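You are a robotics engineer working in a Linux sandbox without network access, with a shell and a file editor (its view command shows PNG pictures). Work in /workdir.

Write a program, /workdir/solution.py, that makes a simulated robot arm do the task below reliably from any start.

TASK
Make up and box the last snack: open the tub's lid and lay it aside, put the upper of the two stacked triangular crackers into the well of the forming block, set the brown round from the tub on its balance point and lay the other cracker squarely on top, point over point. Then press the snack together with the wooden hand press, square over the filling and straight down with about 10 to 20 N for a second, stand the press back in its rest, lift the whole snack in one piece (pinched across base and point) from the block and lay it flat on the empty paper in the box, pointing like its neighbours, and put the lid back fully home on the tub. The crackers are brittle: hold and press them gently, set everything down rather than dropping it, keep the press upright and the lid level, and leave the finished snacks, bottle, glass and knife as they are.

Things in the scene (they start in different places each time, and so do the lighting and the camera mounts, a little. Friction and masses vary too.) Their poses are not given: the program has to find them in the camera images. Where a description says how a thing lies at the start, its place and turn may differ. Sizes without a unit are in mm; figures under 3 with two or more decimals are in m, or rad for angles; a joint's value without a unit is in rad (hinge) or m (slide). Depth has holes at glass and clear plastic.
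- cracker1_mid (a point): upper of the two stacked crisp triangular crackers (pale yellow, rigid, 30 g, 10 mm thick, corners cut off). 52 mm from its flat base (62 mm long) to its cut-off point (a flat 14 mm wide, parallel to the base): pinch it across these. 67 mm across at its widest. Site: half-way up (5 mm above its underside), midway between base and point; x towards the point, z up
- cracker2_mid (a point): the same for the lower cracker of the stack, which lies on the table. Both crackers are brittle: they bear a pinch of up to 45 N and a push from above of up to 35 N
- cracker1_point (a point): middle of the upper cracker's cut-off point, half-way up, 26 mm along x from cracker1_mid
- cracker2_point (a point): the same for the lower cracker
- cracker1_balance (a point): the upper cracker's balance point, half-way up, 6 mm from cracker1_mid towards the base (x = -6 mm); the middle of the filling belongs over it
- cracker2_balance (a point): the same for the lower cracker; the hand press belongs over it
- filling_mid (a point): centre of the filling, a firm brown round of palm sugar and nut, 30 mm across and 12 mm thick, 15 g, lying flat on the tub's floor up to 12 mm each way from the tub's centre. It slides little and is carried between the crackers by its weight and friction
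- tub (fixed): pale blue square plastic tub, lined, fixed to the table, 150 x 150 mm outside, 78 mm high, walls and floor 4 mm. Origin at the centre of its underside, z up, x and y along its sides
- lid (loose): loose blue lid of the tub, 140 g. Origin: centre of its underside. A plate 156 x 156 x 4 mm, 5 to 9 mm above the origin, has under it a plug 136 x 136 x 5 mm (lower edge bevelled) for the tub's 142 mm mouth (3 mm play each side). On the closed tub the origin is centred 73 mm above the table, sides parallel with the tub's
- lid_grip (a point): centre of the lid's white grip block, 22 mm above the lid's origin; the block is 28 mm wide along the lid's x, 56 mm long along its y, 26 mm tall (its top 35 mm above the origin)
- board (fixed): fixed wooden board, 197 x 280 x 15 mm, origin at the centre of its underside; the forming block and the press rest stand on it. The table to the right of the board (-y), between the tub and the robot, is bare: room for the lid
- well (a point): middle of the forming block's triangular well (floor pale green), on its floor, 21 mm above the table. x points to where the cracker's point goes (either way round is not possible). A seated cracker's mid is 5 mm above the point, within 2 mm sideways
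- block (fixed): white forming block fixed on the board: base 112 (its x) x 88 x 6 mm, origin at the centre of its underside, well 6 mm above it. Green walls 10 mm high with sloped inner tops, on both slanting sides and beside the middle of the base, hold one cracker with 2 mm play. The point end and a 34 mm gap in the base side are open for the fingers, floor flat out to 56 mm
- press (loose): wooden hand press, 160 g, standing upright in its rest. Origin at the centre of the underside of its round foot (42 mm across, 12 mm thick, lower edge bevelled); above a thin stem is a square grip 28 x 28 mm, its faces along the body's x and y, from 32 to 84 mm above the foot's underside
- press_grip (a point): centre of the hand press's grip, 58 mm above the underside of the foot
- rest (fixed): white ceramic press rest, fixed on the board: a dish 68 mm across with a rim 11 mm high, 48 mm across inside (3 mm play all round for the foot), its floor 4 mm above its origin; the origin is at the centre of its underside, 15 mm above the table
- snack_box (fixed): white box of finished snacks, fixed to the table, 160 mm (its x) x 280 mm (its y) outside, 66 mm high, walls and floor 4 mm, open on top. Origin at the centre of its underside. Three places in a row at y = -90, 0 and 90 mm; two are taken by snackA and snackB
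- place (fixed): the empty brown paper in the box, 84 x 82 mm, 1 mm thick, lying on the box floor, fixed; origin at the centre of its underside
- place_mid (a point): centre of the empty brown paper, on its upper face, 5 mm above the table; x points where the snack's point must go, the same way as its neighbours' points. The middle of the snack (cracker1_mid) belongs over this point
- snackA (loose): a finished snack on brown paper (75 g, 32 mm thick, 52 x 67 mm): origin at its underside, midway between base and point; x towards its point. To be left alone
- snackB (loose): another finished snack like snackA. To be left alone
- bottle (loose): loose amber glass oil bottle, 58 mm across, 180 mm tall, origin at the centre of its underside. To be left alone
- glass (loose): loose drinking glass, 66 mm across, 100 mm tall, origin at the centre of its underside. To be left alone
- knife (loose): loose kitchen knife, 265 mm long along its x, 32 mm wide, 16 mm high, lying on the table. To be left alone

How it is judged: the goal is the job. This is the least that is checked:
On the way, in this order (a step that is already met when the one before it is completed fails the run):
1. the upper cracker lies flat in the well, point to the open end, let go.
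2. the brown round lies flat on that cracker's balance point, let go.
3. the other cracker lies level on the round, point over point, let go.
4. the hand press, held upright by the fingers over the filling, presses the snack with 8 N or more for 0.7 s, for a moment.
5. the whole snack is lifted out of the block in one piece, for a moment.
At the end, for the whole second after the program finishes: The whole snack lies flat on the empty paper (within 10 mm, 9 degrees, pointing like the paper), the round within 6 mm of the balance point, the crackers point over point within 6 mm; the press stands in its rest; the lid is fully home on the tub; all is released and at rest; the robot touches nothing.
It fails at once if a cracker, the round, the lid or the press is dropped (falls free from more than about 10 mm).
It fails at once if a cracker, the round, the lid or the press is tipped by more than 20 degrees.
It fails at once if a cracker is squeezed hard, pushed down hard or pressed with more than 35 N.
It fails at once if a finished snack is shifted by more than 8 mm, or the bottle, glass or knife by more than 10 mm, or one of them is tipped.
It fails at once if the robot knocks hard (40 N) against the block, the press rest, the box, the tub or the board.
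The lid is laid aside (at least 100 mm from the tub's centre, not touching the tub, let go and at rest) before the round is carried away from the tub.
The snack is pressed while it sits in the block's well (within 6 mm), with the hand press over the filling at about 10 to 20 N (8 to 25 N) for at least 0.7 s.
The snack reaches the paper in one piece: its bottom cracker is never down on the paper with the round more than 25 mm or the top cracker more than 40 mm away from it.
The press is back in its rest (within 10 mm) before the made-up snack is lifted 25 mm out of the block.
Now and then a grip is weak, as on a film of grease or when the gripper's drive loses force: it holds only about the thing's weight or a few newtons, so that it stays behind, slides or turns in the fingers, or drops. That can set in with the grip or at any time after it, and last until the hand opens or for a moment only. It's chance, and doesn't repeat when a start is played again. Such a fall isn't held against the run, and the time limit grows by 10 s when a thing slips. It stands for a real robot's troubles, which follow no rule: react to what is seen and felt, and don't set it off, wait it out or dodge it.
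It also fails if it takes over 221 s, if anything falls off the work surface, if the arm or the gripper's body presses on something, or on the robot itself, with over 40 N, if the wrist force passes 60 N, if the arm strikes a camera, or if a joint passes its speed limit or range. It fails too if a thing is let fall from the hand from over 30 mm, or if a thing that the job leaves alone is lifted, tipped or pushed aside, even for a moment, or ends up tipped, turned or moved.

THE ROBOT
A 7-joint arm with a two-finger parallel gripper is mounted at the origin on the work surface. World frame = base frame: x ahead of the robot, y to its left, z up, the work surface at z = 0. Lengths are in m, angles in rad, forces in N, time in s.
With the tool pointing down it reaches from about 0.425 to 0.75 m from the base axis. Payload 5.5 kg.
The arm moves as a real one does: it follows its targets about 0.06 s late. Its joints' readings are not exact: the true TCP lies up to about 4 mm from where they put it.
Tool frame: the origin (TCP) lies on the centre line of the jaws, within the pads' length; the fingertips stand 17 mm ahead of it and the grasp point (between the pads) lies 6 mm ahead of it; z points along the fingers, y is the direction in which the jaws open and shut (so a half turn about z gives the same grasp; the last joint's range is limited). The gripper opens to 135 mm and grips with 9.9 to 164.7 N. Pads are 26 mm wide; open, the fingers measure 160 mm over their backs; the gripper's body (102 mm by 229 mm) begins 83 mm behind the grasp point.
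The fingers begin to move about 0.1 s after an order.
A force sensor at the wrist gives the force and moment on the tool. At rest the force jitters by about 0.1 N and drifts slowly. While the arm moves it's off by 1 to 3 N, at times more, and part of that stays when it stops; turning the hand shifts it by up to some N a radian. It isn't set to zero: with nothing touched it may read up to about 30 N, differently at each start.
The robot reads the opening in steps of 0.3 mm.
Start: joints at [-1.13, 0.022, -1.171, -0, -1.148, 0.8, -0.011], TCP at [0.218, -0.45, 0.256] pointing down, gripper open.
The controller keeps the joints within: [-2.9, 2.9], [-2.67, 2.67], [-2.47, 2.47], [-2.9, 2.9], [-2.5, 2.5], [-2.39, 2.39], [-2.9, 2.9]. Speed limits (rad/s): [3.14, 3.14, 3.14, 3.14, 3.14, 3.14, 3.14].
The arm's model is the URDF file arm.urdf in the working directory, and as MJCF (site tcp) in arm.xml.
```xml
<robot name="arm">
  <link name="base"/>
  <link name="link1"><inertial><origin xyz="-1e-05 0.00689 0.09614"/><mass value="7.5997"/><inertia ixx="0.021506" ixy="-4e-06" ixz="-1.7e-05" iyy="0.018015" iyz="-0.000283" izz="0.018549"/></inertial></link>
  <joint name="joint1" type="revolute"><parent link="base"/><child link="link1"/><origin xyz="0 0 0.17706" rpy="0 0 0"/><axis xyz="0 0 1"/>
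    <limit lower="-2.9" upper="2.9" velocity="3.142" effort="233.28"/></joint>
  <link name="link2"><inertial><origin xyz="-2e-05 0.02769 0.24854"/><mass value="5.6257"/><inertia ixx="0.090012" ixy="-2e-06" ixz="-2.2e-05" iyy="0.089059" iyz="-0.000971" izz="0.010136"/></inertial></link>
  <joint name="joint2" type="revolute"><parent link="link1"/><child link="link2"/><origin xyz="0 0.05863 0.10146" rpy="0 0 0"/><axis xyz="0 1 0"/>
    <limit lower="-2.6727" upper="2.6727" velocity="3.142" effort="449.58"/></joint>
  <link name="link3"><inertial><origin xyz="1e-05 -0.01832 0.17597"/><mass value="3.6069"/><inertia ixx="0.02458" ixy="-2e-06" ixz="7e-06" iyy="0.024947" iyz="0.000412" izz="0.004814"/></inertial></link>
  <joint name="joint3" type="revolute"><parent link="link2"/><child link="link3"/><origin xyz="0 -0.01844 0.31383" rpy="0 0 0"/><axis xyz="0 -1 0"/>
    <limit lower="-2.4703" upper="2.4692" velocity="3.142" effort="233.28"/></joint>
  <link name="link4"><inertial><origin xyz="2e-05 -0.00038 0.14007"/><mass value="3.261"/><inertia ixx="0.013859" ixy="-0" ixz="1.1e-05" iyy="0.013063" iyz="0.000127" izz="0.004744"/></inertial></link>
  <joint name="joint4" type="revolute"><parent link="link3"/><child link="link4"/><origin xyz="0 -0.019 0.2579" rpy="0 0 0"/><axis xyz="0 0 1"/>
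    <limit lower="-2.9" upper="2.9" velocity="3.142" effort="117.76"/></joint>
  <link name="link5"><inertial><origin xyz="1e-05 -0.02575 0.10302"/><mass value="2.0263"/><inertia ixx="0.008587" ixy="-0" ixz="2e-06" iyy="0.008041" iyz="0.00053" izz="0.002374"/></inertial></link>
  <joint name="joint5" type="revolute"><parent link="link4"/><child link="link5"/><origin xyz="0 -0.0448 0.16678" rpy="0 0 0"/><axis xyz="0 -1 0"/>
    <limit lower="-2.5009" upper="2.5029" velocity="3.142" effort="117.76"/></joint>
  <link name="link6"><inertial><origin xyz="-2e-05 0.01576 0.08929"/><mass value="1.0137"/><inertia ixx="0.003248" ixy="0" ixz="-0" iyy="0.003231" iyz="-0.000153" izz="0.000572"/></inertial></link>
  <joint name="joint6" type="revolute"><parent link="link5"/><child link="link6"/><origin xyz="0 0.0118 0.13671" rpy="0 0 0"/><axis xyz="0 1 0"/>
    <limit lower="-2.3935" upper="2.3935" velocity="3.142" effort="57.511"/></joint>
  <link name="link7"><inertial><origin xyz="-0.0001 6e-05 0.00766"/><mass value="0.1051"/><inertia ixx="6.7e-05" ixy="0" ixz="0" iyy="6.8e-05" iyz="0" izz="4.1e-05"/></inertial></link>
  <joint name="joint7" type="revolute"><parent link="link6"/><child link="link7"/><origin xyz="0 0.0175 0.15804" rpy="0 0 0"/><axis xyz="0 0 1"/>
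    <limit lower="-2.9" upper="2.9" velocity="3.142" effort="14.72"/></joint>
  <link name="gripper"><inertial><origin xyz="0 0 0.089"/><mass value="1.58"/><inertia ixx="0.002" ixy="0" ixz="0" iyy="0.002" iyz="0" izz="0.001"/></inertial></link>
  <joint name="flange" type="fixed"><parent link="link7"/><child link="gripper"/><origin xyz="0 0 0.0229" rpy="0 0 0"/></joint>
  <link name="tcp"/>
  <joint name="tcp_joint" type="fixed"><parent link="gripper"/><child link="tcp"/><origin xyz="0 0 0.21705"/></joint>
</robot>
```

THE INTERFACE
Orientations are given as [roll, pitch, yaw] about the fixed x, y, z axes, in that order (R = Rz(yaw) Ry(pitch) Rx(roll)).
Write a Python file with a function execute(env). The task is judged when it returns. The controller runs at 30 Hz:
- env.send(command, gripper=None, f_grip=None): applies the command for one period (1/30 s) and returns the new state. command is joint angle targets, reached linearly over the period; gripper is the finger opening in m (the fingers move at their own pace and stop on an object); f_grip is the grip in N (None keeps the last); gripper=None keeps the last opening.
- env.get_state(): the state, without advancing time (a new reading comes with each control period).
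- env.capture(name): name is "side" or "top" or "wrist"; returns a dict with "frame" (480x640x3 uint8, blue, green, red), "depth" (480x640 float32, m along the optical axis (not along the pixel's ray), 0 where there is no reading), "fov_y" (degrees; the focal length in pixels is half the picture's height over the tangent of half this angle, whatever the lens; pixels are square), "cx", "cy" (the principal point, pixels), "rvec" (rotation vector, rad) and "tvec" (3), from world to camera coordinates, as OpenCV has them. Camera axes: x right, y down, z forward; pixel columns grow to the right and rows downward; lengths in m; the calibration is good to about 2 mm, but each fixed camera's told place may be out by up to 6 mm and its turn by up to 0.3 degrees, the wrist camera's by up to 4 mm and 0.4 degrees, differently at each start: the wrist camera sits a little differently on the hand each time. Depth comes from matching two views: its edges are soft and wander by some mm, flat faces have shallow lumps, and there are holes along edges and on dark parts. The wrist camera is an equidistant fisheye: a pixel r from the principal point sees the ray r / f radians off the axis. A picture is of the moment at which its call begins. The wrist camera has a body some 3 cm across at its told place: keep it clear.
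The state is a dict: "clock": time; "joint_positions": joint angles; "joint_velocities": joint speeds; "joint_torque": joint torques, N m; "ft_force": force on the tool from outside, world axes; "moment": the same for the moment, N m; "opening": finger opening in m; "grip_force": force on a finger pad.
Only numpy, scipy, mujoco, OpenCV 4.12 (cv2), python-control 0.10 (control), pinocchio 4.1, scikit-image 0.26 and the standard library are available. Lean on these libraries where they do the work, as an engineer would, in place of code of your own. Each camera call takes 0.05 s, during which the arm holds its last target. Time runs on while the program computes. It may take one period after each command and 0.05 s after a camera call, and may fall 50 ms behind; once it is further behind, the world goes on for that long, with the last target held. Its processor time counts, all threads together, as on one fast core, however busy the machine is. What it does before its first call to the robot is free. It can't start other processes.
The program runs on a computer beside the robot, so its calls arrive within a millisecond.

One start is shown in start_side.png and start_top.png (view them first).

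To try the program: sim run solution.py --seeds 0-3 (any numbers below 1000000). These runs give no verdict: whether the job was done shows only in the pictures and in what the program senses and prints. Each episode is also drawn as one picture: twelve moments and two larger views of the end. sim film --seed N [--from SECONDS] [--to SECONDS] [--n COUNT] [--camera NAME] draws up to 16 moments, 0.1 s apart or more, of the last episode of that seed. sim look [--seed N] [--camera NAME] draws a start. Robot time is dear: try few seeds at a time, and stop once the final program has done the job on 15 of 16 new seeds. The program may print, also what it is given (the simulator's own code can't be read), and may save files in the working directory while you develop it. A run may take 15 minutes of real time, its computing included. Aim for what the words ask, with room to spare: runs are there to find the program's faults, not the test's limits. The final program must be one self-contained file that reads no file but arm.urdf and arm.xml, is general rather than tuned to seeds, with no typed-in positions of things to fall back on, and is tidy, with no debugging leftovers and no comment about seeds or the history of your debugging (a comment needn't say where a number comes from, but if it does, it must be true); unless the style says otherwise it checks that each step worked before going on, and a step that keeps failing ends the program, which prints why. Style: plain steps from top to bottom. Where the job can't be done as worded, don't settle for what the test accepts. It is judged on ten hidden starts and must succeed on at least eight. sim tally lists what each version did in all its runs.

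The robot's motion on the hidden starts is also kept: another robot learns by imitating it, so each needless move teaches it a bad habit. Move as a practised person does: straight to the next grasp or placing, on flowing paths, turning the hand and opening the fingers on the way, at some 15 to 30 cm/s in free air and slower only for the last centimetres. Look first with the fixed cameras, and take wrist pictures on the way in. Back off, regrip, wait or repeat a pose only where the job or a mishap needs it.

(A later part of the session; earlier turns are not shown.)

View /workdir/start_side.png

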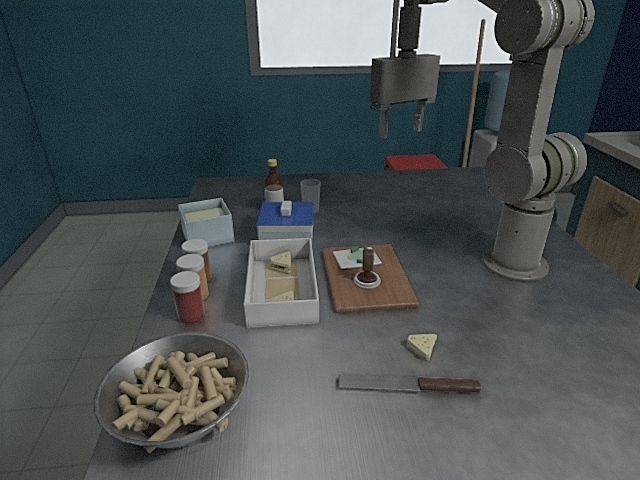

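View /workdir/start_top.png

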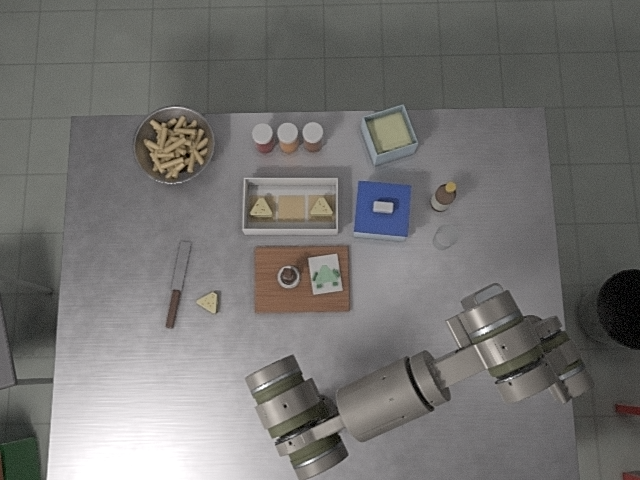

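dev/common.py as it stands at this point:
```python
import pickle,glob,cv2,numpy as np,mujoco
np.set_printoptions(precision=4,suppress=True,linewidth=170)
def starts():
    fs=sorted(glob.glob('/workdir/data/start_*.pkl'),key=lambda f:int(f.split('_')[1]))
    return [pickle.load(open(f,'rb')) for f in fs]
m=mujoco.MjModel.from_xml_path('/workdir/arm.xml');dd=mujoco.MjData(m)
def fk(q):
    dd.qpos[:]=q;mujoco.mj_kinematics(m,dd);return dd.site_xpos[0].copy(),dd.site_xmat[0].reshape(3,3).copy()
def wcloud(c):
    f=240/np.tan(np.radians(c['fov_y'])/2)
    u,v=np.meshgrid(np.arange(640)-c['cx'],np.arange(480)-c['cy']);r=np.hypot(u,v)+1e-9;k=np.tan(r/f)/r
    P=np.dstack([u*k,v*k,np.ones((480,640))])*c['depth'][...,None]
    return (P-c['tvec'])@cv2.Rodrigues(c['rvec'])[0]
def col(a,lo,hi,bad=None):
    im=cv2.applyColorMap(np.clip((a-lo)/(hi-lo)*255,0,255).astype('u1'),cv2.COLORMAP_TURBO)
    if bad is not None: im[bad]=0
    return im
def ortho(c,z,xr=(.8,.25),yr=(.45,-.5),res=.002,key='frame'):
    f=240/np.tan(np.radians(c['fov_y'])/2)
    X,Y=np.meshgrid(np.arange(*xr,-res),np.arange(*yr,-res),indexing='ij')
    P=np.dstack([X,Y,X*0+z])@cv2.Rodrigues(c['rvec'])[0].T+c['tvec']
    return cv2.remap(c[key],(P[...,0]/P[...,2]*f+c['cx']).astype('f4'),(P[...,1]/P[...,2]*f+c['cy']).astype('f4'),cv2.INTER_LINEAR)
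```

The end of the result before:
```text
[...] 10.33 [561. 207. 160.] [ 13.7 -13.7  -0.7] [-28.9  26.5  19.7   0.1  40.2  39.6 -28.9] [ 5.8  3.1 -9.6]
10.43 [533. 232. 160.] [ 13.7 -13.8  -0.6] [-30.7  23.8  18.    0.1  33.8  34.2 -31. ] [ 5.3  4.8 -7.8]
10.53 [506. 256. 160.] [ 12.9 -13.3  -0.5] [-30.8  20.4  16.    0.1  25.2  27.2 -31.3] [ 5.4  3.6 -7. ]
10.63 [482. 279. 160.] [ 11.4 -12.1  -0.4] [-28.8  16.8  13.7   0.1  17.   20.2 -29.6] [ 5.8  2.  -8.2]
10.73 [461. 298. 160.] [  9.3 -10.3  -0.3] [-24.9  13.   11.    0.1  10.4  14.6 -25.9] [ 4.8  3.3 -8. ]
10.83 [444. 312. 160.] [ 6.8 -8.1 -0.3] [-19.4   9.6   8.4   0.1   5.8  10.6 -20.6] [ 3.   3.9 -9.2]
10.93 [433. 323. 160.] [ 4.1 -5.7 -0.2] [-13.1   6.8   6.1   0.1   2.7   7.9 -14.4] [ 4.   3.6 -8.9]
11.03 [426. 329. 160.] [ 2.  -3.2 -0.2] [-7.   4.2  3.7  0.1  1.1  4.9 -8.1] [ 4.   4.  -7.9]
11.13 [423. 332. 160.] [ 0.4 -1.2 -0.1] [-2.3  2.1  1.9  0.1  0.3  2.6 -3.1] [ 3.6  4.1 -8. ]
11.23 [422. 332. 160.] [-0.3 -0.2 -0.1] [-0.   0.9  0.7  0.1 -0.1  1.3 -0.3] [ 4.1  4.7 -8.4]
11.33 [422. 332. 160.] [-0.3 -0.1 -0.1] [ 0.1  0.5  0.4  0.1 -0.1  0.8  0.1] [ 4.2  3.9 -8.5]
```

```bash
cd /workdir; cat >> dev/common.py <<'E'
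def wortho(c,xy,z,half=.06,res=.0004):
    f=240/np.tan(np.radians(c['fov_y'])/2)
    g=np.arange(-half,half-1e-9,res);X,Y=np.meshgrid(xy[0]+g,xy[1]-g)
    P=np.dstack([X,Y,X*0+z])@cv2.Rodrigues(c['rvec'])[0].T+c['tvec'];rr=np.hypot(P[...,0],P[...,1]);k=f*np.arctan2(rr,P[...,2])/rr
    u,v=(P[...,0]*k+c['cx']).astype('f4'),(P[...,1]*k+c['cy']).astype('f4')
    return cv2.remap(c['frame'],u,v,1),cv2.remap(wcloud(c)[...,2].astype('f4'),u,v,0)
E
cat > dev/v9.py <<'E'
from common import *
S=[pickle.load(open(f,'rb')) for f in sorted(glob.glob('data/survey*'))]
rows=[]
for caps,log,o in S:
    C={t:c for t,s,c in caps}
    for group in ((('cr','cr',.022),('cr2','cr',.022)),(('well7','well',.023),('press','rest',.105))):
        r=[]
        for t,k,z in group:
            im,h=wortho(C[t],o[k],z,.048);L=np.log(cv2.GaussianBlur(im.astype('f4'),(0,0),1)+4)
            r+=[im,col(L[...,1]-L[...,0],-.1,.5),col(L[...,2]-L[...,1],-.4,.5),col(h,z-.025,z+.015)]
        rows.append(np.hstack(r))
cv2.imwrite('pics/a.png',np.vstack(rows))
E
python dev/v9.py
```

View /workdir/pics/a.png

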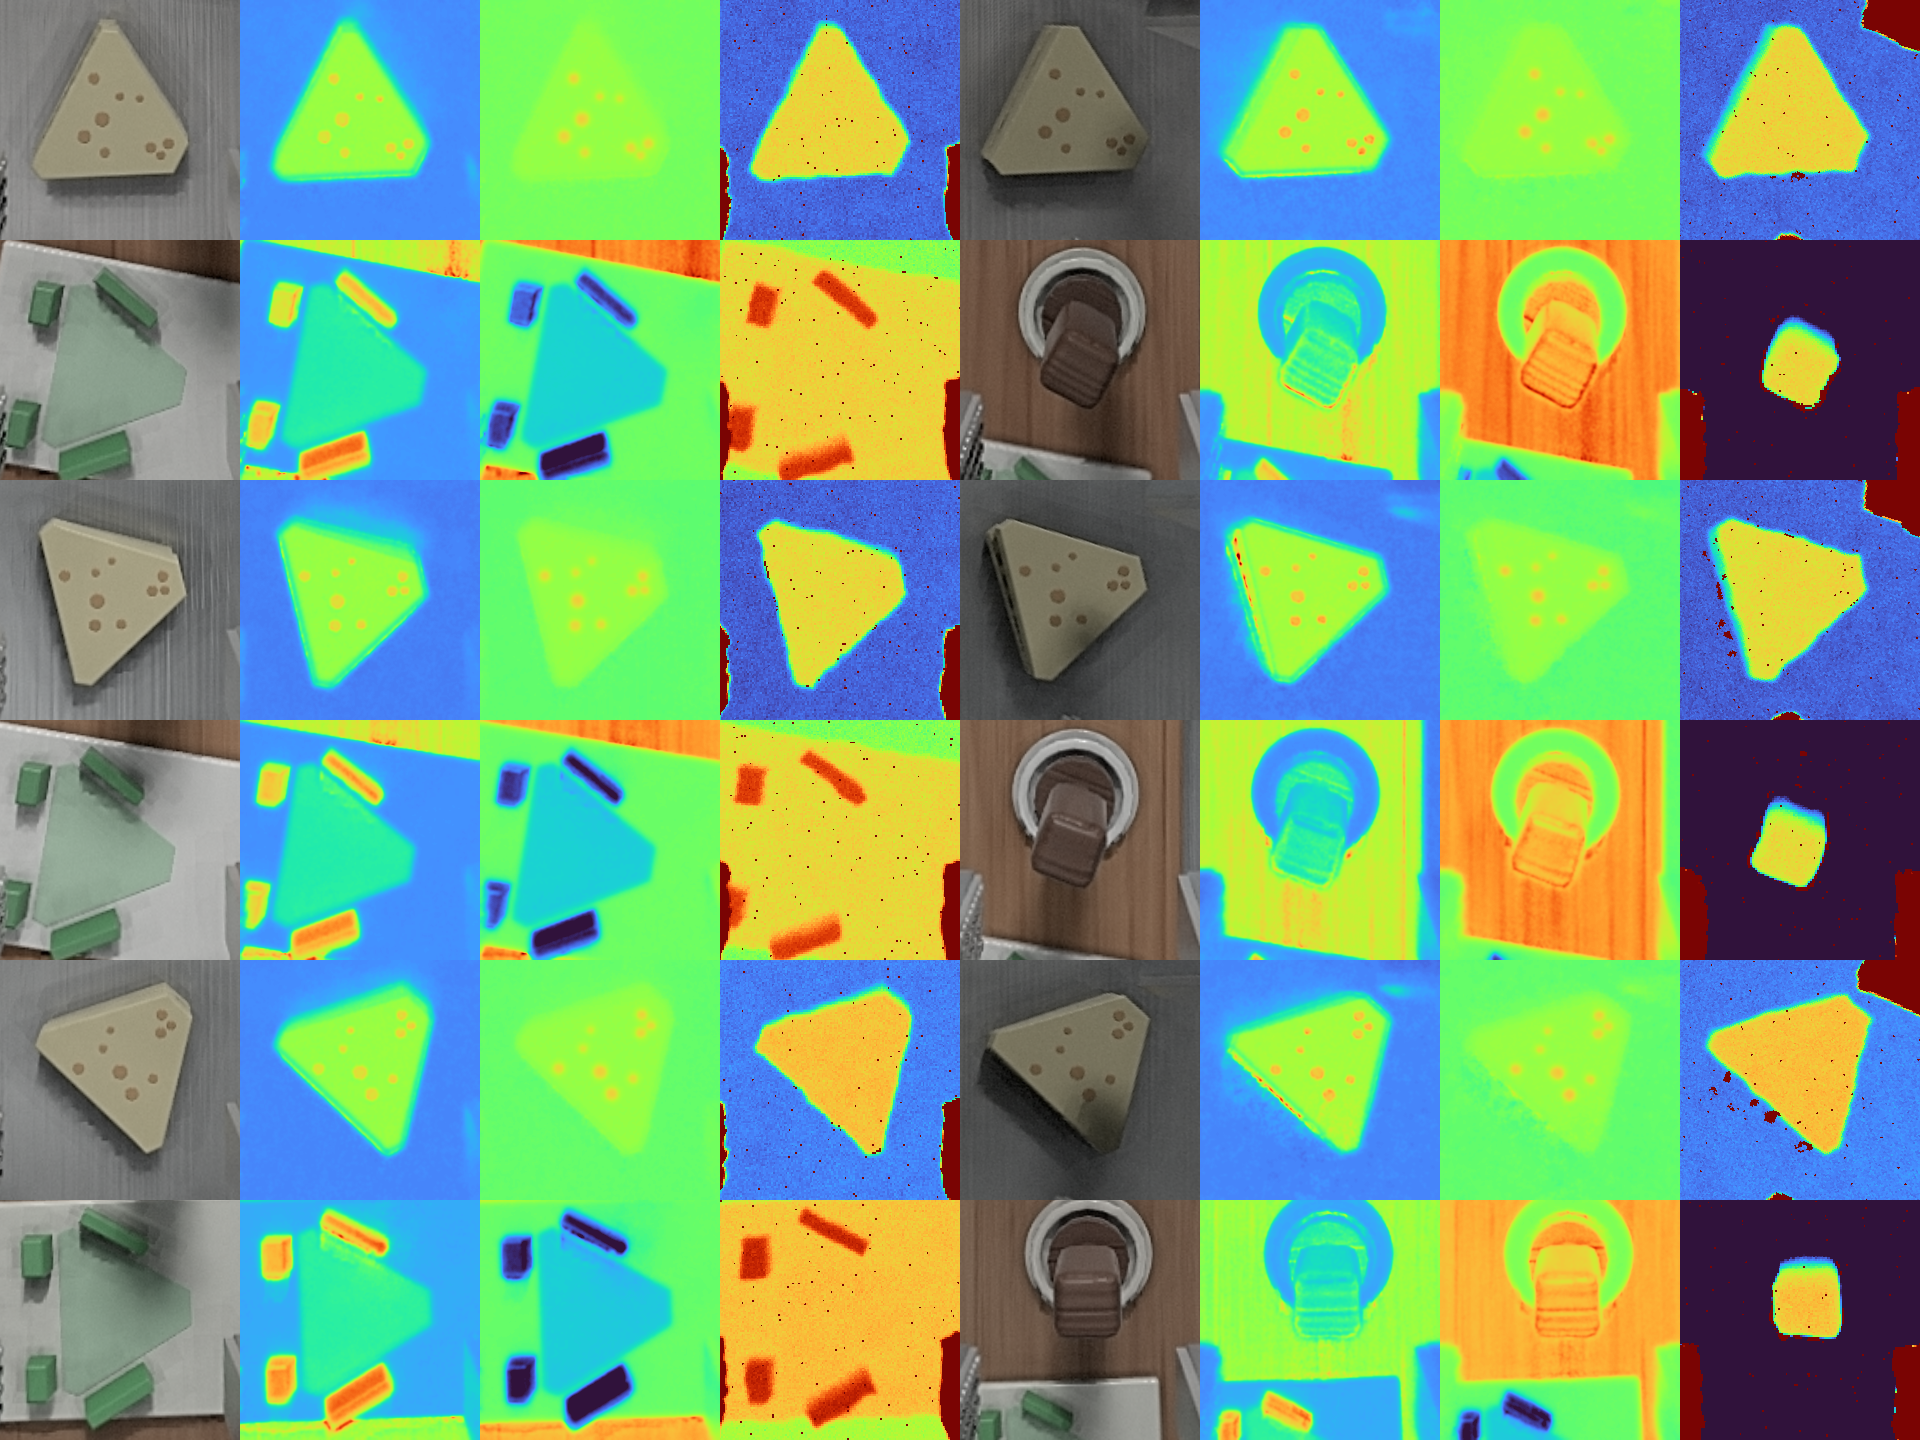

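```bash
cd /workdir; cat > dev/v10.py <<'E'
from common import *
S=[pickle.load(open(f,'rb')) for f in sorted(glob.glob('data/survey*'))]
for caps,log,o in S:
    C={t:(s,c) for t,s,c in caps}
    s,c=C['box'];W=wcloud(c);p,R=fk(s['joint_positions']);T=(W-p)@R
    m=(c['depth']>0)&(W[...,0]>o['box'][0]+.1)&(W[...,2]>.075)&(T[...,2]>.02)
    print('jars',o['box'],np.percentile(W[m],[1,50,90,99],axis=0).T)
s,c=S[0][0][1][1:];W=wcloud(c);p,R=fk(s['joint_positions']);T=(W-p)@R
ims=[]
for tag in('start','cr','table'):
    s,c={t:(s,c) for t,s,c in S[0][0]}[tag];W=wcloud(c);p,R=fk(s['joint_positions']);T=(W-p)@R
    P=T[(cv2.erode((c['depth']>0).astype('u1'),np.ones((3,3)))>0)&(T[...,2]<.02)]
    im=np.zeros((400,600,3),'u1');u=np.clip((P[:,1]*2000+300).astype(int),0,599);v=np.clip(((P[:,2]+.16)*2000).astype(int),0,399)
    im[v,u]=col(P[:,:1],-.02,.05)[:,0];im[::40,::40]=255;im[int((.16-.077)*2000),::4]=255;ims.append(im)
cv2.imwrite('pics/a.png',np.hstack(ims))
E
python dev/v10.py
```

View /workdir/pics/a.png

```text
jars [0.6819 0.0982] [[0.8109 0.8347 0.862  0.8832]
 [0.0454 0.1198 0.154  0.2915]
 [0.0753 0.1041 0.1054 0.1063]]
jars [0.6329 0.1203] [[0.7579 0.8294 0.8576 0.8748]
 [0.0595 0.1266 0.2791 0.2961]
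 [0.0753 0.1037 0.1066 0.1076]]
jars [0.6738 0.1052] [[0.7954 0.8338 0.862  0.8966]
 [0.0556 0.1276 0.2799 0.3058]
 [0.0755 0.1056 0.1071 0.1081]]
```

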